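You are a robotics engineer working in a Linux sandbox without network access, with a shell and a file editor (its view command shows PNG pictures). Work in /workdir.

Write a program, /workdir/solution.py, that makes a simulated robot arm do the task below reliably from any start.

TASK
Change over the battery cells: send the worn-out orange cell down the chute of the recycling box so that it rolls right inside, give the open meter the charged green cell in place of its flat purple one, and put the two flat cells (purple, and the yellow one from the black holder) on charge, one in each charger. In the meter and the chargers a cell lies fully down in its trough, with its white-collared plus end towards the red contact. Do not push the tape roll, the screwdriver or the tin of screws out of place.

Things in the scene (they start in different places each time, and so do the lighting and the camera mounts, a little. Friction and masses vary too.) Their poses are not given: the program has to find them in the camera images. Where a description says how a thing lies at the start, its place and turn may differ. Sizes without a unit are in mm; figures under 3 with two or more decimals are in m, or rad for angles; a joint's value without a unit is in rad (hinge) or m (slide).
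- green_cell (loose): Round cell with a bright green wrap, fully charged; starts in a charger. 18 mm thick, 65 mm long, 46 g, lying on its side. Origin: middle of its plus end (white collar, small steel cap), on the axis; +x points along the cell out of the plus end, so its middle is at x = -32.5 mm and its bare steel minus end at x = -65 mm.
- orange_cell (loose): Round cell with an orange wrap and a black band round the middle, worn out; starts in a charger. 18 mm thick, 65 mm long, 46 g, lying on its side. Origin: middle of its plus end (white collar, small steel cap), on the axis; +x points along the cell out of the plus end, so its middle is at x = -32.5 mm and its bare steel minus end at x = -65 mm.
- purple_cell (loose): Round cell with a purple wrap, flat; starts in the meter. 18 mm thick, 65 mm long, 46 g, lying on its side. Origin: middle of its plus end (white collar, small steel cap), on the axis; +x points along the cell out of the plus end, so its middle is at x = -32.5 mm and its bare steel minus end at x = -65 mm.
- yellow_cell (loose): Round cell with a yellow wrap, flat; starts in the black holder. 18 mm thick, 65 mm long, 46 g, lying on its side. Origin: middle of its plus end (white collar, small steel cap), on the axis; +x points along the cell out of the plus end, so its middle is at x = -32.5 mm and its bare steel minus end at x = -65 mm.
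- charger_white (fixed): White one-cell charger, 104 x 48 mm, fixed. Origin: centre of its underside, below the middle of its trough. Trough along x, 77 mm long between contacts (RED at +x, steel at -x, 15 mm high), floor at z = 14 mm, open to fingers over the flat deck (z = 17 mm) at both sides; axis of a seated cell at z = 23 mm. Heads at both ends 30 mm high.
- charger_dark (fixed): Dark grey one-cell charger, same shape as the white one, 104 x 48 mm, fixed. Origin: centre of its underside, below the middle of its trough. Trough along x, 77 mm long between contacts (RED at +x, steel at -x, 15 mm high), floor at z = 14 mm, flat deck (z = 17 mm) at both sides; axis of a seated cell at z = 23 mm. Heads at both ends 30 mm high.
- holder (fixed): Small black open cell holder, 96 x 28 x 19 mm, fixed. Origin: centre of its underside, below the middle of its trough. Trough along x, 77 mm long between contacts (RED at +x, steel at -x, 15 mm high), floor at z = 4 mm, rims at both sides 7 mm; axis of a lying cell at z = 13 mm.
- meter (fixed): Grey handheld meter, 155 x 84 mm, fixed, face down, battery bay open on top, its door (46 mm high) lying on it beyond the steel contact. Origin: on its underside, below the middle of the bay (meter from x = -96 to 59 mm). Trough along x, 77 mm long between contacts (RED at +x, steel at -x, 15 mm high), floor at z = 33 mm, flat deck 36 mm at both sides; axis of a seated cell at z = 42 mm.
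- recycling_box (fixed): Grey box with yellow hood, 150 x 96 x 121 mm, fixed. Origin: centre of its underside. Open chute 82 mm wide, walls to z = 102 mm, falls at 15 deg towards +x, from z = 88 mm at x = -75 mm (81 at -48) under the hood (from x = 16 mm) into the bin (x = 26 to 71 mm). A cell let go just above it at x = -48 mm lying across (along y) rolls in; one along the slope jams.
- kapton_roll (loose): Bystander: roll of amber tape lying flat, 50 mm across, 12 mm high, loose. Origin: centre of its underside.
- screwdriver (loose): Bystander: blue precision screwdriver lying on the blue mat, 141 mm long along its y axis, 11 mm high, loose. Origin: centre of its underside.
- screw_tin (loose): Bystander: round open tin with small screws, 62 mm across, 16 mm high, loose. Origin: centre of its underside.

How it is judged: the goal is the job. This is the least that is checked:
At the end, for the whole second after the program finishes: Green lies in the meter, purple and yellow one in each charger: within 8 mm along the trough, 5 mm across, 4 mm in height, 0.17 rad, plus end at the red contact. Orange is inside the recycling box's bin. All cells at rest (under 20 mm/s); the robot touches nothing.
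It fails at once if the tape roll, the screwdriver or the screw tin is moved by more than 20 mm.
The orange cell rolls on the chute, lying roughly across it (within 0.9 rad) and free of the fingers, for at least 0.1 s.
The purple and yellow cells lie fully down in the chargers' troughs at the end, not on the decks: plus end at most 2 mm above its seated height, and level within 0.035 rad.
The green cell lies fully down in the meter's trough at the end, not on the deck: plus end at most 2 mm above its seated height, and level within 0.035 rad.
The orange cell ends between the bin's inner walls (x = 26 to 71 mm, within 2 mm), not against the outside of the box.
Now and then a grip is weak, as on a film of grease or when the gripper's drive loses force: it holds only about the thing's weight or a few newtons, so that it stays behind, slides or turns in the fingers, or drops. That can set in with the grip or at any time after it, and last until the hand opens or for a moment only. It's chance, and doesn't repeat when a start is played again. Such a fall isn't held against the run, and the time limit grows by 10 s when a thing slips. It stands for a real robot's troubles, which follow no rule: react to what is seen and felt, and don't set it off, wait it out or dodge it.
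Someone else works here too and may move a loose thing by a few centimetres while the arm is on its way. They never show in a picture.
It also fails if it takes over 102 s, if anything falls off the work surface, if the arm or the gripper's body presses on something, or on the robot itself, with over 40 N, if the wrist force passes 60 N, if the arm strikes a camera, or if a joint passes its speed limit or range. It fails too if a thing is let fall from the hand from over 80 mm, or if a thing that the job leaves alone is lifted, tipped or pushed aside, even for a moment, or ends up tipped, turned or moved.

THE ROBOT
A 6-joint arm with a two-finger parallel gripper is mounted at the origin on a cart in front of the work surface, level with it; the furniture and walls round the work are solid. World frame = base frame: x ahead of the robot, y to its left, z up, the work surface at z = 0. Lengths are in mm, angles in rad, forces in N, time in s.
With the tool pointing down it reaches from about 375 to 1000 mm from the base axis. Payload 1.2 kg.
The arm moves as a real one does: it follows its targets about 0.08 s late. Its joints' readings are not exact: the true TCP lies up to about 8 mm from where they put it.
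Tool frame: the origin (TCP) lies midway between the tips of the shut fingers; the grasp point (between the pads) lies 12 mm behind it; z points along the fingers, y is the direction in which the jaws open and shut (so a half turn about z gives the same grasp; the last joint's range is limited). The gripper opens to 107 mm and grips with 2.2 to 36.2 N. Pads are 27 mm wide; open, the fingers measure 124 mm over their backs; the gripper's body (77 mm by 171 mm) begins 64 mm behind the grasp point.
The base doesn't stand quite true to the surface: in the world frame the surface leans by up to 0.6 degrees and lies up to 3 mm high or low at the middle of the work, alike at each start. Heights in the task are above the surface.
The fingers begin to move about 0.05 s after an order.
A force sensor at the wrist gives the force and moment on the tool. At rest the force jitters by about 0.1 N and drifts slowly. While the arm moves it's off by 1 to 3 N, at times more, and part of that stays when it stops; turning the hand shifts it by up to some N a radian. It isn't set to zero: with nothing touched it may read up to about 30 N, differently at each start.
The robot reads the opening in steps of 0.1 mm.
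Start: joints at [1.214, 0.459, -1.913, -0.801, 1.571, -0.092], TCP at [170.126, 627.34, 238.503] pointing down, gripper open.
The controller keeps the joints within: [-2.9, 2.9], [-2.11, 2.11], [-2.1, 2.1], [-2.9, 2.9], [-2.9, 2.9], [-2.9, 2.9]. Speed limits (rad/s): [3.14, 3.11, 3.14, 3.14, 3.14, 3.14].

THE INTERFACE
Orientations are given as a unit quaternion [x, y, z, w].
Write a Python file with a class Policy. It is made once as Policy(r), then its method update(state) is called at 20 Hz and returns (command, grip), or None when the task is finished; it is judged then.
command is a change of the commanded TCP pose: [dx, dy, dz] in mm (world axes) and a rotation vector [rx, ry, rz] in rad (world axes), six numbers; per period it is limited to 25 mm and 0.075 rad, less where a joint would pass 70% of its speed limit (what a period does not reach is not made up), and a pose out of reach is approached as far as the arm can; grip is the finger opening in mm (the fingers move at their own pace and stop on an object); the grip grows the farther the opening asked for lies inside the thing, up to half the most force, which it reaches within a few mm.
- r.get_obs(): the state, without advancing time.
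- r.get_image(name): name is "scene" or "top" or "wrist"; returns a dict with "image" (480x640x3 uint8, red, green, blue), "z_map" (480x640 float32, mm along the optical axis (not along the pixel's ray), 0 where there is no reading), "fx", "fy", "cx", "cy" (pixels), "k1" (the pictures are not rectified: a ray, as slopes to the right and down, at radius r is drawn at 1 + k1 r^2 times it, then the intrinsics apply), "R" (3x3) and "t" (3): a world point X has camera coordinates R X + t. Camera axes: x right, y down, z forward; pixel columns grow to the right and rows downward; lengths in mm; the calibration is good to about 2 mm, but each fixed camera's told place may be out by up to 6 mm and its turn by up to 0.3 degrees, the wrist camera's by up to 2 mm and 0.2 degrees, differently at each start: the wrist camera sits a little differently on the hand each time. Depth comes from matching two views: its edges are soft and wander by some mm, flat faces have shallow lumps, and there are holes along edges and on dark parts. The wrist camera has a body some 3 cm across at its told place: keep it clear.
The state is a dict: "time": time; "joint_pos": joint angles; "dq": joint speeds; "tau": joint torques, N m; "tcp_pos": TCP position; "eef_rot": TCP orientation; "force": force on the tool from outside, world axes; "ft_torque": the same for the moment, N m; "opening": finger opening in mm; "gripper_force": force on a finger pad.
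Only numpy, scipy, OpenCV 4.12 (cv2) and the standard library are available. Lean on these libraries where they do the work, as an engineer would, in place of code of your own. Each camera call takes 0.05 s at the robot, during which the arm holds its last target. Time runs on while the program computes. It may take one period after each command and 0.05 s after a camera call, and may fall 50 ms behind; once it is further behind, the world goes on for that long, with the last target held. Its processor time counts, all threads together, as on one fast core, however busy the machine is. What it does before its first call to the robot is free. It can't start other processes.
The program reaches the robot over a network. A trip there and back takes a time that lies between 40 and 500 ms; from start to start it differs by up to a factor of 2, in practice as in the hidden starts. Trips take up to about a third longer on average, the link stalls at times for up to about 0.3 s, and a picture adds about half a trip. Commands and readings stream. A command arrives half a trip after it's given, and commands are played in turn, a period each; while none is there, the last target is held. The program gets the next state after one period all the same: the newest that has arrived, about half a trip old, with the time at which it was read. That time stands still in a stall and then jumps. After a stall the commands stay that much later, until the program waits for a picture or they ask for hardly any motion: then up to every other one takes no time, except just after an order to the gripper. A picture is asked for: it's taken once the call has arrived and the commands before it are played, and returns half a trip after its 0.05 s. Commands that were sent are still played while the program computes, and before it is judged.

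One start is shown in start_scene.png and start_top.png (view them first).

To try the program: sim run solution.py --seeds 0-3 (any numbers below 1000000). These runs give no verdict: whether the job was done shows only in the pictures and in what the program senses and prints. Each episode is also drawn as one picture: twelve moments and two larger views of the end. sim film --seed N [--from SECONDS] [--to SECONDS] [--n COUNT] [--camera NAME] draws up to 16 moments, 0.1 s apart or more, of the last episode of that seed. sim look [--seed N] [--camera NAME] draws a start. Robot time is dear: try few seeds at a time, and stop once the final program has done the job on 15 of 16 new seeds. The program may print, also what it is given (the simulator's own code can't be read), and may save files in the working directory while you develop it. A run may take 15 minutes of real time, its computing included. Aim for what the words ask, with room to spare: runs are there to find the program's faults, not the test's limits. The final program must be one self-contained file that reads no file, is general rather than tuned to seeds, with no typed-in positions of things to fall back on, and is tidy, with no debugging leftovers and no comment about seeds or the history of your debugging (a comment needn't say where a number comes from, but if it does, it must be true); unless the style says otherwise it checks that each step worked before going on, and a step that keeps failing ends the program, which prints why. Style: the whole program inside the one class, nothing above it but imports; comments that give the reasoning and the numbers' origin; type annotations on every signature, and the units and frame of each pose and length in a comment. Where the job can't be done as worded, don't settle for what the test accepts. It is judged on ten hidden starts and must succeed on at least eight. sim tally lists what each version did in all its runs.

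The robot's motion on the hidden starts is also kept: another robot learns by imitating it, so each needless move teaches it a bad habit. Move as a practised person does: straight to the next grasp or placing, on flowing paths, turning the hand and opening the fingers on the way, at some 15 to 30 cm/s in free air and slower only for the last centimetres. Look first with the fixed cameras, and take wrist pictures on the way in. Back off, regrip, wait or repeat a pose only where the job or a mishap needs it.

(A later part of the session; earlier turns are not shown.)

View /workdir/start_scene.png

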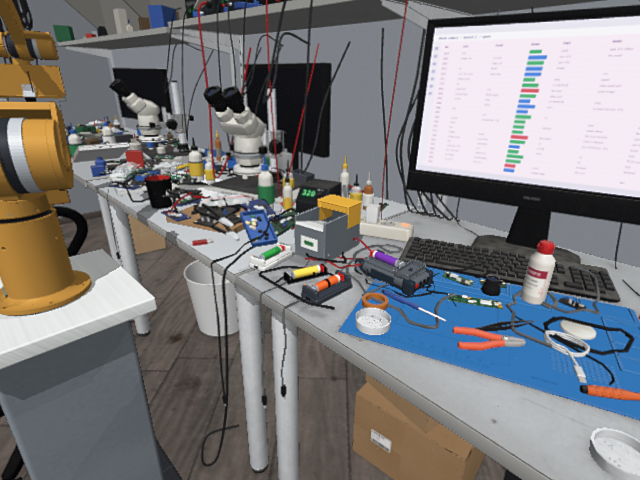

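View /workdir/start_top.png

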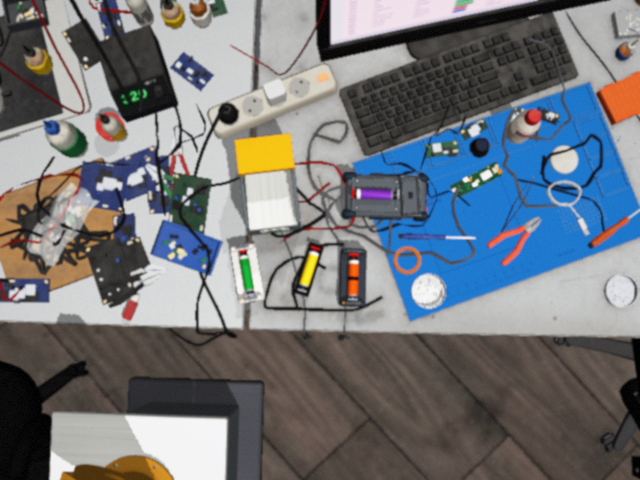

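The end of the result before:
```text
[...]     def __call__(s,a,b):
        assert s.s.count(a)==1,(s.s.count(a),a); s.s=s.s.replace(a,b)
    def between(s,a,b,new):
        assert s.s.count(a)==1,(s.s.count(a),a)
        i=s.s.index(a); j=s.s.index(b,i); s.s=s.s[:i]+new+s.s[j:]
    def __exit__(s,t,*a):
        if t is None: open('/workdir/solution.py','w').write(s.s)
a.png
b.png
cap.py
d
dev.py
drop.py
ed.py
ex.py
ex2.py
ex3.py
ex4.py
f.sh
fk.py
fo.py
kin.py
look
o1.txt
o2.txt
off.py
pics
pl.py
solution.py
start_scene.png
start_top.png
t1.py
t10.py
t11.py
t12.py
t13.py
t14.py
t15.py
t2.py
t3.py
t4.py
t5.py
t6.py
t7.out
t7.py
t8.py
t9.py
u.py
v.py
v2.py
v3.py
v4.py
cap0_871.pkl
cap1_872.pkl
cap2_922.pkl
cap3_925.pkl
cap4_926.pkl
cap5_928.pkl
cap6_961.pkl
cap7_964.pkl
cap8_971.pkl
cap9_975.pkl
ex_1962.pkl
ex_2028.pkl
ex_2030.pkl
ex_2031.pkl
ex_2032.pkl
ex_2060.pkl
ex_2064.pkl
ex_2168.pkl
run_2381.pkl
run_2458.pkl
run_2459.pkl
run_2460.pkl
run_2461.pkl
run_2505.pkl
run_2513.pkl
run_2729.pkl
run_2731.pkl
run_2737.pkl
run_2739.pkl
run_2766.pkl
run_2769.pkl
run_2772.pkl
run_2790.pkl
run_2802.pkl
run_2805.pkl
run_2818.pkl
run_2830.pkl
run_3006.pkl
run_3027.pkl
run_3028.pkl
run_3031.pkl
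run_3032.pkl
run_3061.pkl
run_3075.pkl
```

```bash
cd /workdir && cat -n solution.py | sed -n '235,252p;476,720p'
```

```bash
cd /workdir && cat -n solution.py | sed -n '720,1000p'
```

```text
   235	    def _check_trough(self, colour: str, site: SimpleNamespace, felt_seated: bool) -> Generator:
   236	        """Sees between the open fingers that the cell is down in the trough, the right way round.
   237	
   238	        Where the trough is all covered, it has to do that the cell went down to it unhindered.
   239	        """
   240	        for _ in range(2):
   241	            view = yield from self._look()
   242	            seen_seated = self._lies_in(view, colour, site)
   243	            if seen_seated or (seen_seated is None and site.hidden and felt_seated):
   244	                self.cells[colour] = self._seat(site)
   245	                if self._plus_evidence(view, colour, self.cells[colour]) > self.REVERSED:
   246	                    return
   247	                self.cells[colour][1] *= -1
   248	                raise self.Mishap("it lies the wrong way round")
   249	            yield from self._wait(0.4)  # it may yet roll in
   250	        self.cells[colour] = self._loose_cell(view, colour, self._seat(site))
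   251	        raise self.Mishap("it is not down in the trough")
   252	
   476	    # ----------------------------------------------------------------------------------- planning
   477	
   478	    def _room(self, poses: np.ndarray, opening: float, carrying: bool = False) -> np.ndarray:
   479	        """Least gap (mm, less a margin) between the hand and the fixed things, for rows of poses."""
   480	        # Tool frame x, y, z and margin: fingertips, fingers, their slides, the body's underside
   481	        # and the knob on its back (sizes from the task and from the fixed cameras' depth).
   482	        half = opening / 2
   483	        hand = [(x, s * (half + y), 0, 0.3) for x in (-13.5, 0, 13.5) for y in (0, 8.5) for s in (-1, 1)]
   484	        hand += [(x, s * (half + y), z, 2) for x in (-14, 14) for s in (-1, 1)
   485	                 for y, z in ((10, -25), (11, -50), (28, -78))]
   486	        hand += [(x, y, -95, 4) for x in (-22, 22) for y in np.linspace(-86, 86, 9)]
   487	        hand += [(x, y, z, 4) for x, z in ((-38, -76), (-55, -86)) for y in (-16, 16)]
   488	        if carrying:
   489	            hand += [(x, y, 5, 0) for x in (-33, 33) for y in (-9, 9)]
   490	        hand = np.array(hand)
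   491	        points = poses[:, None, :3] + hand[:, :3] @ self._attitude(poses).as_matrix().transpose(0, 2, 1)
   492	        gap = np.full(points.shape[:2], np.inf)
   493	        for site in self.sites.values():
   494	            x, y, z = np.moveaxis(self._local(site, points), -1, 0)
   495	            for x0, x1, y1, top in site.shape.solids:
   496	                outside = np.maximum(np.maximum(np.maximum(x0 - x, x - x1), np.abs(y) - y1), z - top)
   497	                if top == 102:  # the chute's walls: between them the hand may go down to its floor
   498	                    outside = np.maximum(outside, np.minimum(41 - np.abs(y), z - self._chute(x)))
   499	                gap = np.minimum(gap, outside)
   500	        return (gap - hand[:, 3]).min(axis=1)
   501	
   502	    @staticmethod
   503	    def _chute(x: np.ndarray) -> np.ndarray:
   504	        """Height of the chute's floor at x, both in the box's frame."""
   505	        return 88.0 - (np.maximum(x, -75.0) + 75.0) * np.tan(np.radians(15))
   506	
   507	    def _over_chute(self, points: np.ndarray) -> np.ndarray:
   508	        x, y, _ = np.moveaxis(self._local(self.sites["box"], points), -1, 0)
   509	        return (x > -75) & (x < 30) & (np.abs(y) < 41)
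   510	
   511	    def _arm_room(self, poses: np.ndarray) -> np.ndarray:
   512	        """Room (mm; 0.01 rad counts as 2) to the joints' limits and from wrist to furniture."""
   513	        q = self._inverse(poses)
   514	        joints = np.min([2.86 - q[:, 3], 2.85 - np.abs(q[:, 5]), q[:, 2] + 2.06, -0.35 - q[:, 2]], 0)
   515	        angles = np.column_stack([q[:, 1], q[:, 1] - q[:, 2]])
   516	        out = np.sin(angles) @ [self.UPPER, self.FORE]
   517	        up = np.cos(angles) @ [self.UPPER, self.FORE] + self.SHOULDER
   518	        base = Rotation.from_euler("z", q[:, :1])
   519	        # Joint 4's housing as three balls of 42 mm radius; 15 mm more for the camera's error.
   520	        balls = [base.apply(np.column_stack([out, np.full_like(out, left), up])) for left in (-35, 10, 55)]
   521	        gap = self.furniture.query(balls, distance_upper_bound=120)[0].min(axis=0) - 57
   522	        return np.minimum(200 * joints, gap)
   523	
   524	    def _ease(self, pose: np.ndarray) -> np.ndarray:
   525	        """A pose in the air, leaning outwards as far as it takes to give the arm room."""
   526	        outwards = np.r_[0, 0, 0, 0, pose[1], -pose[0]] / np.hypot(pose[0], pose[1])
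   527	        poses = pose + np.arange(0, 0.41, 0.04)[:, None] * outwards
   528	        return poses[np.argmax(np.minimum(self._arm_room(poses), 10.0))]
   529	
   530	    def _finger_drop(self, attitude: Rotation, opening: float) -> np.ndarray:
   531	        """How far (mm) the lowest corner of the fingertips lies below the TCP."""
   532	        return np.abs(attitude.as_matrix()[..., 2, :2]) @ [13.5, opening / 2 + 8.5]
   533	
   534	    def _hand_on(self, cell: np.ndarray, axes: np.ndarray, rolls: np.ndarray) -> Rotation:
   535	        """Attitudes that lay `axes` (rows, tool frame) along a cell, rolled about it by `rolls`."""
   536	        across = np.cross(cell[1], [0, 0, 1.0])
   537	        across /= np.linalg.norm(across)
   538	        world = np.column_stack([cell[1], across, np.cross(cell[1], across)])
   539	        jaws = np.sign(axes[:, :1]) * [0, 1.0, 0]
   540	        tool = np.stack([axes, jaws, np.cross(axes, jaws)], 1)
   541	        return Rotation.from_rotvec(rolls[:, None] * cell[1]) * Rotation.from_matrix(world @ tool)
   542	
   543	    def _plan_grasp(self, cell: np.ndarray, target: SimpleNamespace) -> tuple[np.ndarray, np.ndarray, float]:
   544	        """The plainest grasp with room at both ends: (held in the tool frame, pose, opening).
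   545	
   546	        It is the hand upright over the cell's middle, the camera over the minus end, unless the
   547	        box, the furniture or a joint's limit is in the way. Pitch about the jaws' axis is
   548	        preferred to roll about the cell's, which costs depth of grip over the deck.
   549	        """
   550	        plain = np.array([[-1, 0, 0, 0, self.OPEN]], float)
   551	        others = np.array([(way, pitch, roll, shift, opening) for way, pitch, shift, (roll, opening) in
   552	                           product((-1, 1), (0, -0.1, 0.1, -0.2, 0.2, -0.32, 0.32), (0, -10, 10),
   553	                                   ((0, self.OPEN), (0, self.NARROW), (-0.05, self.NARROW),
   554	                                    (0.05, self.NARROW), (-0.1, self.NARROW), (0.1, self.NARROW)))])
   555	        yaw_now = self._pose()[3] if self.state["joint_pos"][4] < 0 else np.pi
   556	        for options in (plain, others):
   557	            way, pitch, roll, shift, opening = options.T
   558	            axes = np.column_stack([way * np.cos(pitch), 0 * pitch, np.sin(pitch)])
   559	            attitude = self._hand_on(cell, axes, roll)
   560	            drop = np.where(opening == self.OPEN, self._finger_drop(attitude, self.OPEN),
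   561	                            self._finger_drop(attitude, self.NARROW))
   562	            middles = axes * shift[:, None] + attitude.inv().apply([0, 0, 1.0]) * [1, 0, 1] * (
   563	                self.BITE - drop + 13.5 * abs(cell[1, 2]))[:, None]
   564	            poses = self._poses(cell[0] - attitude.apply(middles), attitude)
   565	            room = np.zeros(len(options))
   566	            for width in np.unique(opening):
   567	                room[opening == width] = self._room(poses[opening == width], width)
   568	            room = np.minimum(np.minimum(room, self._arm_room(poses)), 0)
   569	            cost = (10 * np.abs(pitch) + 40 * np.abs(roll) + 0.15 * np.abs(shift) + (way > 0)
   570	                    + 0.5 * (opening < self.OPEN) + 0.6 * np.abs(poses[:, 3] - yaw_now) - 3 * room)
   571	            # The far end is weighed for the cheapest grasps first, until none can be better.
   572	            best, least = 0, np.inf
   573	            for i in np.argsort(cost)[:40]:
   574	                if cost[i] >= least:
   575	                    break
   576	                total = cost[i] + self._releases(np.array([middles[i], axes[i]]), target)[1].min()
   577	                if total < least:
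   578	                    best, least = i, total
   579	            if least < 0.6 * np.abs(poses[best, 3] - yaw_now) + 0.1 and least < 1.5:
   580	                break
   581	        return np.array([middles[best], axes[best]]), poses[best], opening[best]
   582	
   583	    def _releases(self, held: np.ndarray, target: SimpleNamespace) -> tuple[np.ndarray, np.ndarray]:
   584	        """Poses from which to let a held cell (tool frame) go at the target, and their costs."""
   585	        rolls = np.array([0, -0.05, 0.05, -0.1, 0.1])
   586	        if target.shape is self.BOX:
   587	            # Across the chute at x = -48, whichever way round leaves the hand ready for the meter.
   588	            across = np.array([-np.sin(target.yaw), np.cos(target.yaw), 0])
   589	            across *= np.copysign(1, -held[1, 0] * (across @ self._seat(self.sites["purple"])[1]))
   590	            cell = np.array([self._world(target, [-48, 0, 81 + self.RADIUS + 2]), across])
   591	            floor = target.pos[2] + 89  # the upper finger opens over the chute's top edge
   592	        else:
   593	            cell = self._seat(target) + [[0, 0, 0.6], [0, 0, 0]]  # just clear, so as not to press
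   594	            floor = target.pos[2] + target.shape.axis - 6
   595	        attitude = self._hand_on(cell, np.tile(held[1], (len(rolls), 1)), rolls)
   596	        poses = self._poses(cell[0] - attitude.apply(held[0]), attitude)
   597	        lift = np.maximum(floor + 1.0 + self._finger_drop(attitude, self.NARROW) - poses[:, 2], 0)
   598	        poses[:, 2] += lift
   599	        room = np.minimum(np.minimum(self._room(poses, self.NARROW), self._arm_room(poses)), 0)
   600	        return poses, 25 * np.abs(rolls) - 3 * room
   601	
   602	    def _plan_release(self, held: np.ndarray, target: SimpleNamespace) -> np.ndarray:
   603	        poses, costs = self._releases(held, target)
   604	        return poses[np.argmin(costs)]
   605	
   606	    @staticmethod
   607	    def _local(site: SimpleNamespace, points: np.ndarray) -> np.ndarray:
   608	        """World points in a site's frame."""
   609	        return (points - site.pos) @ Rotation.from_euler("z", site.yaw).as_matrix()
   610	
   611	    @staticmethod
   612	    def _world(site: SimpleNamespace, point: list) -> np.ndarray:
   613	        """A point of a site's frame in the world."""
   614	        return site.pos + Rotation.from_euler("z", site.yaw).apply(point)
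   615	
   616	    def _seat(self, site: SimpleNamespace) -> np.ndarray:
   617	        """The cell (world frame) that lies seated in a site's trough."""
   618	        return np.array([site.pos + [0, 0, site.shape.axis], [np.cos(site.yaw), np.sin(site.yaw), 0]])
   619	
   620	    def _at(self, cell: np.ndarray, site: SimpleNamespace) -> bool:
   621	        """Whether a cell (world frame) is at a site's seat, give or take its play between the contacts."""
   622	        return np.linalg.norm(cell[0] - self._seat(site)[0]) < 7
   623	
   624	    # ----------------------------------------------------------------------------------- pictures
   625	
   626	    def _shoot(self, camera: str) -> SimpleNamespace:
   627	        """Takes a view. Its `smooth` pixels have a depth, and are not on a soft edge."""
   628	        shot = self.r.get_image(camera)
   629	        if camera not in self.slopes:
   630	            lens = np.array([[shot["fx"], 0, shot["cx"]], [0, shot["fy"], shot["cy"]], [0, 0, 1]])
   631	            pixels = np.mgrid[:480, :640][::-1].reshape(2, -1).T.astype(np.float32)
   632	            slopes = cv2.undistortPoints(pixels[:, None], lens, np.array([shot["k1"], 0, 0, 0]))
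   633	            self.slopes[camera] = np.dstack([slopes.reshape(480, 640, 2), np.ones((480, 640), np.float32)])
   634	        turn, depth = np.asarray(shot["R"]), shot["z_map"]
   635	        view = SimpleNamespace(shot=shot, close=camera == "wrist", eye=-turn.T @ shot["t"], moved=np.zeros(3),
   636	                               hsv=cv2.cvtColor(shot["image"], cv2.COLOR_RGB2HSV))
   637	        if view.close:
   638	            if self.mount is None:
   639	                hand = Rotation.from_quat(self.state["eef_rot"]).inv()
   640	                self.mount = hand.apply(view.eye - self.state["tcp_pos"]), hand * Rotation.from_matrix(turn.T)
   641	            view.attitude = Rotation.from_matrix(turn.T) * self.mount[1].inv()
   642	            view.tcp = view.eye - view.attitude.apply(self.mount[0])
   643	            view.moved = view.attitude.apply(self.mount_error)
   644	        elif camera == "top":
   645	            view.moved = self.top_error
   646	        view.eye = view.eye + view.moved
   647	        view.rays = cv2.transform(self.slopes[camera], turn.T)
   648	        depth = cv2.medianBlur(depth, 3) * np.float32(self.depth_scale if view.close else 1.0)
   649	        view.points = view.rays * depth[..., None] + view.eye.astype(np.float32)
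   650	        step = cv2.morphologyEx(depth, cv2.MORPH_GRADIENT, np.ones((3, 3), np.uint8))
   651	        view.smooth = (depth > 0) & (step < (3.0 if view.close else 25.0))
   652	        return view
   653	
   654	    @staticmethod
   655	    def _pixels(view: SimpleNamespace, points: np.ndarray) -> tuple[np.ndarray, np.ndarray]:
   656	        """Rows and columns at which world points are drawn."""
   657	        shot = view.shot
   658	        local = (points - view.eye) @ np.asarray(shot["R"]).T
   659	        slopes = local[..., :2] / local[..., 2:]
   660	        slopes = slopes * (1 + shot["k1"] * (slopes ** 2).sum(axis=-1, keepdims=True))
   661	        return (np.clip(np.rint(slopes[..., 1] * shot["fy"] + shot["cy"]), 0, 479).astype(int),
   662	                np.clip(np.rint(slopes[..., 0] * shot["fx"] + shot["cx"]), 0, 639).astype(int))
   663	
   664	    def _mask(self, view: SimpleNamespace, colour: str) -> np.ndarray:
   665	        """Pixels of a wrap's colour, or of the contacts' red."""
   666	        if colour == "red":
   667	            return ((view.hsv[..., 0] < 5) | (view.hsv[..., 0] > 173)) & (view.hsv[..., 1] > 140)
   668	        low, high = self.HUES[colour]
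   669	        least = 80 if colour == "purple" else 100 if view.close else 120  # saturation
   670	        if colour == "green":
   671	            # Circuit boards have this hue too, less pure. Flare pales both, so go by the purest in view.
   672	            hued = cv2.erode(cv2.inRange(view.hsv, (low, 60, 70), (high, 255, 255)), np.ones((3, 3), np.uint8))
   673	            purest = np.sort(view.hsv[..., 1][hued > 0])[-200 if view.close else -20:]
   674	            least = int(max(90, 0.68 * purest.min(initial=220)))
   675	        return cv2.inRange(view.hsv, (low, least, 50), (high, 255, 255)) > 0
   676	
   677	    def _blobs(self, view: SimpleNamespace, mask: np.ndarray) -> list[SimpleNamespace]:
   678	        """Patches of a mask, joined over gaps as wide as the orange cell's black band."""
   679	        joined = cv2.dilate(mask.astype(np.uint8), np.ones((29, 29) if view.close else (7, 7), np.uint8))
   680	        count, labels = cv2.connectedComponents(joined)
   681	        rows, columns = np.nonzero(mask & view.smooth)
   682	        labels = labels[rows, columns]
   683	        blobs = []
   684	        for label in np.flatnonzero(np.bincount(labels, minlength=count) >= (100 if view.close else 12)):
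   685	            at = rows[labels == label], columns[labels == label]
   686	            points = view.points[at].astype(float)
   687	            spread, directions = np.linalg.eigh(np.cov(points[:, :2].T))
   688	            width, length = np.sqrt(12 * np.maximum(spread, 0))  # of an even rectangle
   689	            _, saturation, value = view.hsv[at].T.astype(float)
   690	            vividness = np.mean((saturation * value / 25500) ** 3)  # a lit wrap 1 to 9, other greens under 0.3
   691	            blobs.append(SimpleNamespace(points=points, middle=np.median(points, axis=0), width=width,
   692	                                         length=length, axis=np.r_[directions[:, 1], 0], vividness=vividness))
   693	        return blobs
   694	
   695	    @staticmethod
   696	    def _bench_height(heights: np.ndarray) -> float:
   697	        """The commonest of the heights (world frame) that are near zero."""
   698	        counts, edges = np.histogram(heights, np.arange(-20.0, 20.5, 1.0))
   699	        return edges[np.argmax(np.convolve(counts, [1, 2, 1], "same"))] + 0.5
   700	
   701	    def _survey(self) -> None:
   702	        """Finds the sites with the top camera, and the furniture with the scene camera."""
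   703	        view = self._shoot("top")
   704	        reach = np.hypot(view.points[..., 0], view.points[..., 1])
   705	        near = (reach > 350) & (reach < 800)
   706	        bench = self._bench_height(view.points[..., 2][near & view.smooth])
   707	        height = view.points[..., 2] - bench
   708	        shapes = {"box": self.BOX, "orange": self.CHARGER, "green": self.CHARGER, "purple": self.METER,
   709	                  "yellow": self.HOLDER}
   710	        for name, shape in shapes.items():
   711	            colour = "yellow" if name == "box" else name
   712	            mask = self._mask(view, colour)
   713	            # From 1.3 m the depth is blurred, and a thin thing looks up to 12 mm lower than it is.
   714	            top = shape.paint[4]
   715	            blobs = [blob for blob in self._blobs(view, mask & near & (height > top - 18) & (height < top + 15))
   716	                     if blob.middle[2] - bench > top - 14 and blob.vividness > 0.5
   717	                     and (name == "box" or (blob.width < 28 and blob.length < 72))]
   718	            blob = max(blobs, key=lambda blob: blob.vividness ** 2 * len(blob.points), default=None)
   719	            if blob is None and name == "box":
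   720	                raise self.Failure("the top camera does not show the recycling box")
```

```text
   720	                raise self.Failure("the top camera does not show the recycling box")
   721	            self.sites[name] = SimpleNamespace(
   722	                shape=shape, colour=colour, pos=blob and np.r_[blob.middle[:2], bench], yaw=0.0,
   723	                measured=False, hidden=name != "box" and (blob is None or blob.length < 45))
   724	            others = view.points[mask & view.smooth]
   725	            self.decoys[name] = cKDTree(others[np.linalg.norm(others - (blob.middle if blob else 0), axis=1) > 45])
   726	        facing = []
   727	        for name, site in sorted(self.sites.items(), key=lambda item: (item[1].pos is None, item[1].hidden)):
   728	            small = site.shape in (self.CHARGER, self.HOLDER)
   729	            if site.hidden and small and facing:
   730	                # Too little shows to tell how it lies. It is taken to face roughly as its
   731	                # neighbours do, until its cell is in the hand and the collar can be seen.
   732	                site.yaw = float(np.angle(np.mean(np.exp(1j * np.array(facing)))))
   733	                if site.pos is None:
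   734	                    site.pos = self._by_red_contact(view, site, near & (abs(height - site.shape.axis - 4) < 10), bench)
   735	                self._fit_site(site, [view], 30, 0.2, 0.1)
   736	            elif site.pos is None:
   737	                raise self.Failure(f"the top camera does not show the {name} cell")
   738	            else:
   739	                self._fit_site(site, [view], 56 if name == "box" else 30 if site.hidden else 8, np.pi, np.pi / 24)
   740	                self._fit_site(site, [view], 8, 0.12, 0.03)
   741	                facing += [site.yaw] * small
   742	            if name != "box":
   743	                self.cells[name] = self._seat(site)
   744	        # Only what fills its 20 mm cube with points is furniture: soft edges leave strays in the air.
   745	        view = self._shoot("scene")
   746	        points = view.points[view.smooth]
   747	        points = points[(points[:, 2] > 180) & (points[:, 2] < 480) & (np.hypot(*points[:, :2].T) < 1000)]
   748	        cubes = (points // 20).astype(int) @ [1, 1000, 1000000]
   749	        _, cube, counts = np.unique(cubes, return_inverse=True, return_counts=True)
   750	        self.furniture = cKDTree(points[counts[cube] >= 12][::3])
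   751	
   752	    def _by_red_contact(self, view: SimpleNamespace, site: SimpleNamespace, where: np.ndarray,
   753	                        bench: float) -> np.ndarray:
   754	        """The origin (world frame) of a site whose cell is covered, from the red contact left over."""
   755	        taken = [other.pos for other in self.sites.values() if other.pos is not None]
   756	        blobs = [blob for blob in self._blobs(view, self._mask(view, "red") & where)
   757	                 if blob.length < 26 and np.linalg.norm(blob.middle - taken, axis=1).min() > 70]
   758	        if not blobs:
   759	            raise self.Failure(f"the top camera shows neither the {site.colour} cell nor its red contact")
   760	        contact = max(blobs, key=lambda blob: blob.vividness).middle
   761	        return np.array([contact[0] - 40 * np.cos(site.yaw), contact[1] - 40 * np.sin(site.yaw), bench])
   762	
   763	    def _calibrate_wrist(self) -> None:
   764	        """Finds the wrist camera's true place and depth scale from the wide open pads, which are blue.
   765	
   766	        Each is worth up to 2 mm in height, and the fingertips have only 6 mm between the deck
   767	        and a cell's axis.
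   768	        """
   769	        view = self._shoot("wrist")
   770	        red, _, blue = np.moveaxis(view.shot["image"].astype(np.int16), -1, 0)
   771	        near = cv2.dilate(cv2.inRange(view.shot["z_map"], 1, 260), np.ones((15, 15), np.uint8)) > 0
   772	        pads = cv2.morphologyEx((near & (blue - red > 22)).astype(np.uint8), cv2.MORPH_OPEN, np.ones((3, 3), np.uint8))
   773	        across, corners, faces = [], [], []
   774	        for side, half in ((-1, pads * (np.arange(640) < 320)), (1, pads * (np.arange(640) >= 320))):
   775	            rows = np.flatnonzero(half.sum(axis=1) > 4)
   776	            if len(rows) < 100:
   777	                return  # the told place is then used, and that is good to 2 mm
   778	            # The tip's inner edge, averaged over 40 rows to even out the pads' studs.
   779	            rows = rows[:40]
   780	            columns = half[rows].argmax(axis=1) if side > 0 else 639 - half[rows, ::-1].argmax(axis=1)
   781	            ray = view.attitude.inv().apply(view.rays[rows, columns].mean(axis=0))
   782	            across.append(np.eye(3) - np.outer(ray, ray) / (ray @ ray))
   783	            corners.append(across[-1] @ np.add(self.PAD_TIP, [0, side * self.state["opening"] / 2, 0]))
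   784	            face = (cv2.erode(half, np.ones((9, 9), np.uint8)) > 0) & view.smooth
   785	            faces.append(np.median(view.attitude.inv().apply(view.points[face] - view.tcp)[:, 1]))
   786	        scale = self.state["opening"] / (faces[1] - faces[0])
   787	        if abs(scale - 1) < 0.015:
   788	            self.depth_scale = scale
   789	        error = np.linalg.solve(sum(across), sum(corners)) - self.mount[0]
   790	        if np.abs(error).max() < 3.5:
   791	            self.mount_error = error
   792	
   793	    def _evidence(self, site: SimpleNamespace, view: SimpleNamespace, step: int,
   794	                  half: int) -> tuple[np.ndarray, float]:
   795	        """A view as a map round a site (world axes, `step` mm a spot, 2 * half spots wide).
   796	
   797	        There is a layer for each height of the site's flats, one for its paint and one for the
   798	        red contact: how much each spot speaks for that being there. A level spot at the proper
   799	        height does, and one seen lower speaks against it. One seen higher says nothing, for
   800	        boards and cables lie over some sites. Also returns the height of the site's underside.
   801	        """
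   802	        *_, low, top = site.shape.paint
   803	        slack = 3.0 if view.close else 7.0  # error of a height
   804	        spot = (view.points[..., :2] - site.pos[:2].astype(np.float32)) / step + half
   805	        keep = (view.smooth & (cv2.inRange(spot, (0, 0), (2 * half - 0.01,) * 2) > 0)
   806	                & (view.points[..., 2] < site.pos[2] + top + 25))
   807	        z, painted = view.points[..., 2][keep], self._mask(view, site.colour)[keep]
   808	        base = self._bench_height(z[::4])
   809	        level = np.ones(len(z))
   810	        if view.close:
   811	            # A mat makes the bench look 3 mm higher than it is, so go by the paint's crest if it is there.
   812	            crest = z[painted & (z > base + low - 2 * slack) & (z < base + top + slack)]
   813	            if len(crest) > 200 and -6.5 < np.percentile(crest, 85) - top - base < 2.0:
   814	                base = np.percentile(crest, 85) - top
   815	            heights = cv2.GaussianBlur(view.points[..., 2], (0, 0), 2.0)
   816	            rise = np.hypot(cv2.Sobel(heights, -1, 1, 0)[keep], cv2.Sobel(heights, -1, 0, 1)[keep]) / 8
   817	            steepest = 0.35 if site.shape is self.BOX else 0.16  # the chute slopes by 0.27
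   818	            level = rise < steepest * view.shot["z_map"][keep] / view.shot["fx"]
   819	        maps = np.full((2 * half, 2 * half, 4), np.nan, np.float32)
   820	        column, row = spot[keep].astype(int).T
   821	        maps[row, column] = np.column_stack([z - base, level, painted, self._mask(view, "red")[keep]])
   822	        z, (level, painted, red) = maps[..., 0], np.moveaxis(maps[..., 1:] > 0, -1, 0)
   823	        # Bare bench is everywhere, so seeing it where it should be counts for little.
   824	        layers = [1.0 * (level & (abs(z - height) < slack)) - 1.5 * (z < height - slack) if height else
   825	                  0.3 * (abs(z) < slack + 3) - 0.1 * (z > slack + 3) for height in self._levels(site)]
   826	        raised = (z > low - 2 * slack) & (z < top + 2 * slack)
   827	        layers.append(np.where(painted & raised, 4.0, -2.0 * (z < low - slack + 2) - 0.5 * (z < top - 1)))
   828	        layers.append(3.0 * (red & raised))
   829	        return np.dstack(layers).astype(np.float32), base
   830	
   831	    @staticmethod
   832	    def _levels(site: SimpleNamespace) -> list[int]:
   833	        return sorted({flat[4] for flat in site.shape.flats})
   834	
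   835	    def _fit_site(self, site: SimpleNamespace, views: list, reach: int, turn: float,
   836	                  turn_step: float) -> None:
   837	        """Moves a site, by up to `reach` mm and `turn` rad, to where its shape fits the views best.
   838	
   839	        The site's `spread` is set to how uncertain the fit is, in mm and rad.
   840	        """
   841	        step, doubt = (1, 30.0) if views[0].close else (2, 60.0)  # mm; mm^2 of evidence that is chance
   842	        x0, x1, y1, *_ = site.shape.paint
   843	        # Rectangles x0, x1, y0, y1 in the site's frame, their layer of evidence and its sign.
   844	        patches = [(*flat[:4], self._levels(site).index(flat[4]), 1) for flat in site.shape.flats]
   845	        patches.append((x0, x1, 0, y1, -2, 1))
   846	        if site.shape.axis:
   847	            patches += [(36, 44, 0, 10, -1, 1), (-44, -36, 0, 10, -1, -1)]  # red contact, steel contact
   848	        long = (max(max(-patch[0], patch[1]) for patch in patches) + reach) // step
   849	        wide = (max(patch[3] for patch in patches) + reach) // step
   850	        half = int(np.hypot(long, wide)) + 1
   851	        maps, bases = zip(*(self._evidence(site, view, step, half) for view in views))
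   852	        evidence = sum(maps)
   853	
   854	        # For each yaw, an integral image gives the rectangles' sums for all shifts at once.
   855	        yaws = site.yaw + np.arange(-turn, turn + 1e-6, turn_step)
   856	        n = reach // step
   857	        scores = np.zeros((len(yaws), 2 * n + 1, 2 * n + 1), np.float32)
   858	        for score, yaw in zip(scores, yaws):
   859	            axes = np.array([[np.cos(yaw), -np.sin(yaw)], [np.sin(yaw), np.cos(yaw)]])
   860	            warp = np.column_stack([axes, half - 0.5 - axes @ [long - 0.5, wide - 0.5]])
   861	            sums = cv2.integral(cv2.warpAffine(evidence, warp, (2 * long, 2 * wide),
   862	                                               flags=cv2.INTER_LINEAR | cv2.WARP_INVERSE_MAP), sdepth=cv2.CV_32F)
   863	            for x0, x1, y0, y1, layer, sign in patches:
   864	                edges = ((y1, 1), (-y1, -1)) + ((y0, -1), (-y0, 1)) * (y0 > 0)
   865	                for (x, along), (y, over) in product(((x0, -1), (x1, 1)), edges):
   866	                    row, column = wide + round(y / step), long + round(x / step)
   867	                    score += sign * along * over * sums[row - n:row + n + 1, column - n:column + n + 1, layer]
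   868	
   869	        # The fit is the mean of the placings that are like the best one and nearly as good.
   870	        loss = (scores.max() - scores) * step ** 2 / doubt
   871	        which, row, column = np.nonzero(loss < 6)
   872	        weights = np.exp(-loss[which, row, column])
   873	        heading = np.exp(1j * yaws[which])
   874	        moves = ((column - n) + 1j * (row - n)) * step * heading
   875	        alike = weights * (np.abs(np.angle(heading / heading[np.argmax(weights)])) < 0.6)
   876	        move, mean = np.average(moves, weights=alike), np.average(heading, weights=alike)
   877	        site.pos, site.yaw = np.r_[site.pos[:2] + [move.real, move.imag], bases[0]], float(np.angle(mean))
   878	        site.spread = (np.sqrt(np.average(np.abs(moves - move) ** 2, weights=weights)),
   879	                       np.sqrt(np.average(np.angle(heading / mean) ** 2, weights=weights)))
   880	
   881	    def _measure_site(self, site: SimpleNamespace, view: SimpleNamespace) -> Generator:
   882	        """Measures a site in a wrist view, and in more of them if need be. Returns the views."""
   883	        told = site.pos
   884	        reach, turn = (44, 0.6) if site.hidden else (24, 0.16)
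   885	        views = [view]
   886	        self._fit_site(site, views, reach, turn, 0.04 if site.hidden else 0.02)
   887	        for side in self._open_sides(site, view) if site.hidden else ():
   888	            if site.spread[0] < 4.0:
   889	                break
   890	            # Most of it lies under something: peer under that from the side, clear of the box.
   891	            yield from self._travel(np.r_[self._world(site, [45, 90 * side, 150]), self._pose()[3], 0, 0])
   892	            views.append((yield from self._look()))
   893	            self._fit_site(site, views, 24, 0.36, 0.03)
   894	        site.measured = True
   895	        if not site.hidden and not self.top_error.any():
   896	            # The first clear site shows how the top camera and the arm disagree; that holds for all.
   897	            self.top_error = site.pos - told
   898	            for name, other in self.sites.items():
   899	                if not other.measured:
   900	                    other.pos = other.pos + self.top_error
   901	                    if name in self.cells:
   902	                        self.cells[name] = self._seat(other)
   903	        return views
   904	
   905	    def _open_sides(self, site: SimpleNamespace, view: SimpleNamespace) -> list[int]:
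   906	        """The two sides of a site (+1 for its +y), the one with less lying on it first."""
   907	        x, y, z = self._local(site, view.points[::4, ::4][view.smooth[::4, ::4]]).T
   908	        return sorted((1, -1), key=lambda side: np.count_nonzero(
   909	            (abs(x) < 50) & (abs(y - 40 * side) < 20) & (z > 20) & (z < 80)))
   910	
   911	    def _offsets(self, points: np.ndarray, cell: np.ndarray) -> tuple[np.ndarray, np.ndarray]:
   912	        """For world points, how far along a cell from its middle, and how far outside its surface."""
   913	        along = (points - cell[0]) @ cell[1]
   914	        return along, np.linalg.norm(points - cell[0] - along[:, None] * cell[1], axis=1) - self.RADIUS
   915	
   916	    def _lies_in(self, view: SimpleNamespace, colour: str, site: SimpleNamespace) -> Optional[bool]:
   917	        """Whether what shows of a cell is on the surface of one seated in the site; None if nothing does."""
   918	        inner = cv2.erode(self._mask(view, colour).astype(np.uint8), np.ones((7, 7), np.uint8)) > 0
   919	        along, outside = self._offsets(view.points[inner & view.smooth], self._seat(site))
   920	        near = np.count_nonzero((abs(along) < 50) & (outside < 10))
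   921	        # 1.8 mm is well short of the 3 mm by which a cell on the deck is too high.
   922	        return np.count_nonzero((abs(along) < 37) & (abs(outside) < 1.8)) > 0.85 * near if near > 150 else None
   923	
   924	    def _fit_cell(self, views: list, colour: str, guess: np.ndarray,
   925	                  trust: list) -> tuple[np.ndarray, tuple[float, float], float]:
   926	        """Fits a cylinder to the depth and the outline of a wrap, starting from a guess (world frame).
   927	
   928	        `trust` is how far the guess may be out: across (mm), in height (mm), in yaw and in pitch.
   929	        Returns the cell, not moved along itself; where the visible wrap begins and ends along
   930	        it; and the share of the wrap's points that lie on the cylinder.
   931	        """
   932	        points, rays, eyes, on_rim = [], [], [], []
   933	        for view in views:
   934	            mask = self._mask(view, colour)
   935	            along, outside = self._offsets(view.points[mask], guess)
   936	            mask[mask] = (abs(along) < 48) & (outside < 25)
   937	            inner = cv2.erode(mask.astype(np.uint8), np.ones((7, 7), np.uint8)) > 0
   938	            points.append(view.points[inner & view.smooth])
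   939	            # The true outline is where the view drops away past the cell, not where something covers it.
   940	            lowest = cv2.erode(view.points[..., 2].copy(), np.ones((11, 11), np.uint8))
   941	            rim = (cv2.erode(mask.astype(np.uint8), np.ones((3, 3), np.uint8)) == 0) & (lowest < guess[0, 2] - 1)
   942	            rays.append(view.rays[mask])
   943	            eyes.append(np.broadcast_to(view.eye, rays[-1].shape))
   944	            on_rim.append(rim[mask])
   945	        points, rays, eyes, on_rim = map(np.concatenate, (points, rays, eyes, on_rim))
   946	        points = points[self._offsets(points, guess)[1] < 8]
   947	        if len(points) < 40:
   948	            return guess, (0.0, 0.0), 0.0
   949	        points = points[::max(1, len(points) // 300)]
   950	        across = np.cross([0, 0, 1], guess[1])
   951	        across /= np.linalg.norm(across)
   952	        up = np.cross(guess[1], across)
   953	        outline = rays[on_rim], eyes[on_rim]
   954	
   955	        def moved(change: np.ndarray) -> np.ndarray:
   956	            axis = guess[1] + change[2] * across + change[3] * up
   957	            return np.array([guess[0] + change[0] * across + change[1] * up, axis / np.linalg.norm(axis)])
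   958	
   959	        def ray_gaps(cell: np.ndarray, rays: np.ndarray, eyes: np.ndarray) -> np.ndarray:
   960	            normals = np.cross(rays, cell[1])
   961	            return abs((normals * (eyes - cell[0])).sum(axis=1)) / np.linalg.norm(normals, axis=1) - self.RADIUS
   962	
   963	        def misfit(change: np.ndarray) -> np.ndarray:
   964	            # Outline pixels lie half a pixel, 0.2 mm, inside the edge. The guess counts 25 times,
   965	            # because neighbouring pixels share their errors.
   966	            cell = moved(change)
   967	            return np.r_[self._offsets(points, cell)[1] / 0.8, (ray_gaps(cell, *outline) + 0.2) / 0.4,
   968	                         np.tile(change / trust, 25)]
   969	
   970	        change = np.zeros(4)
   971	        for scale in (4.0, 1.0):
   972	            change = least_squares(misfit, change, loss="cauchy", f_scale=scale, x_scale=[1, 1, 0.05, 0.05],
   973	                                   ftol=1e-3, max_nfev=12).x
   974	        cell = moved(change)
   975	        # The wrap's ends: where the rays of its pixels strike the cylinder.
   976	        strikes = ray_gaps(cell, rays, eyes) < -2
   977	        if np.count_nonzero(strikes) < 40:
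   978	            return guess, (0.0, 0.0), 0.0
   979	        rays, eyes = rays[strikes], eyes[strikes] - cell[0]
   980	        flatten = np.eye(3) - np.outer(cell[1], cell[1])
   981	        a, b, c = (((u @ flatten) * v).sum(axis=1) for u, v in ((rays, rays), (rays, eyes), (eyes, eyes)))
   982	        depth = (-b - np.sqrt(b ** 2 - a * (c - self.RADIUS ** 2))) / a
   983	        along = (eyes + rays * depth[:, None]) @ cell[1]
   984	        _, slices, counts = np.unique(along // 2, return_inverse=True, return_counts=True)
   985	        ends = np.percentile(along[counts[slices] > 0.1 * counts.max()], [0.3, 99.7])  # without specks
   986	        return cell, (ends[0], ends[1]), float(np.mean(abs(self._offsets(points, cell)[1]) < 1.5))
   987	
   988	    def _seated_cell(self, views: list, colour: str, site: SimpleNamespace, expected: np.ndarray) -> np.ndarray:
   989	        """Measures a cell in its trough. Its outline is sharper than the site's, so it corrects that."""
   990	        trust = [1 + 2 * site.spread[0], 2.0, 0.02 + 1.5 * site.spread[1], 0.002]
   991	        cell, (begin, end), _ = self._fit_cell(views, colour, self._seat(site), trust)
   992	        site.pos, site.yaw = cell[0] - [0, 0, site.shape.axis], float(np.arctan2(cell[1, 1], cell[1, 0]))
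   993	        cell = self._seat(site)
   994	        if 52 < end - begin < 58:
   995	            cell[0] += cell[1] * (begin + end - sum(self.WRAP)) / 2
   996	        elif end > begin:
   997	            # Partly covered. The wrap truly begins where the view drops off just before it.
   998	            before = cell[0] + cell[1] * (begin - 5.5) + [0, 0, self.RADIUS]
   999	            if any(view.points[self._pixels(view, before)][2] < before[2] - 2 for view in views):
  1000	                cell[0] += cell[1] * (begin - self.WRAP[0])
```

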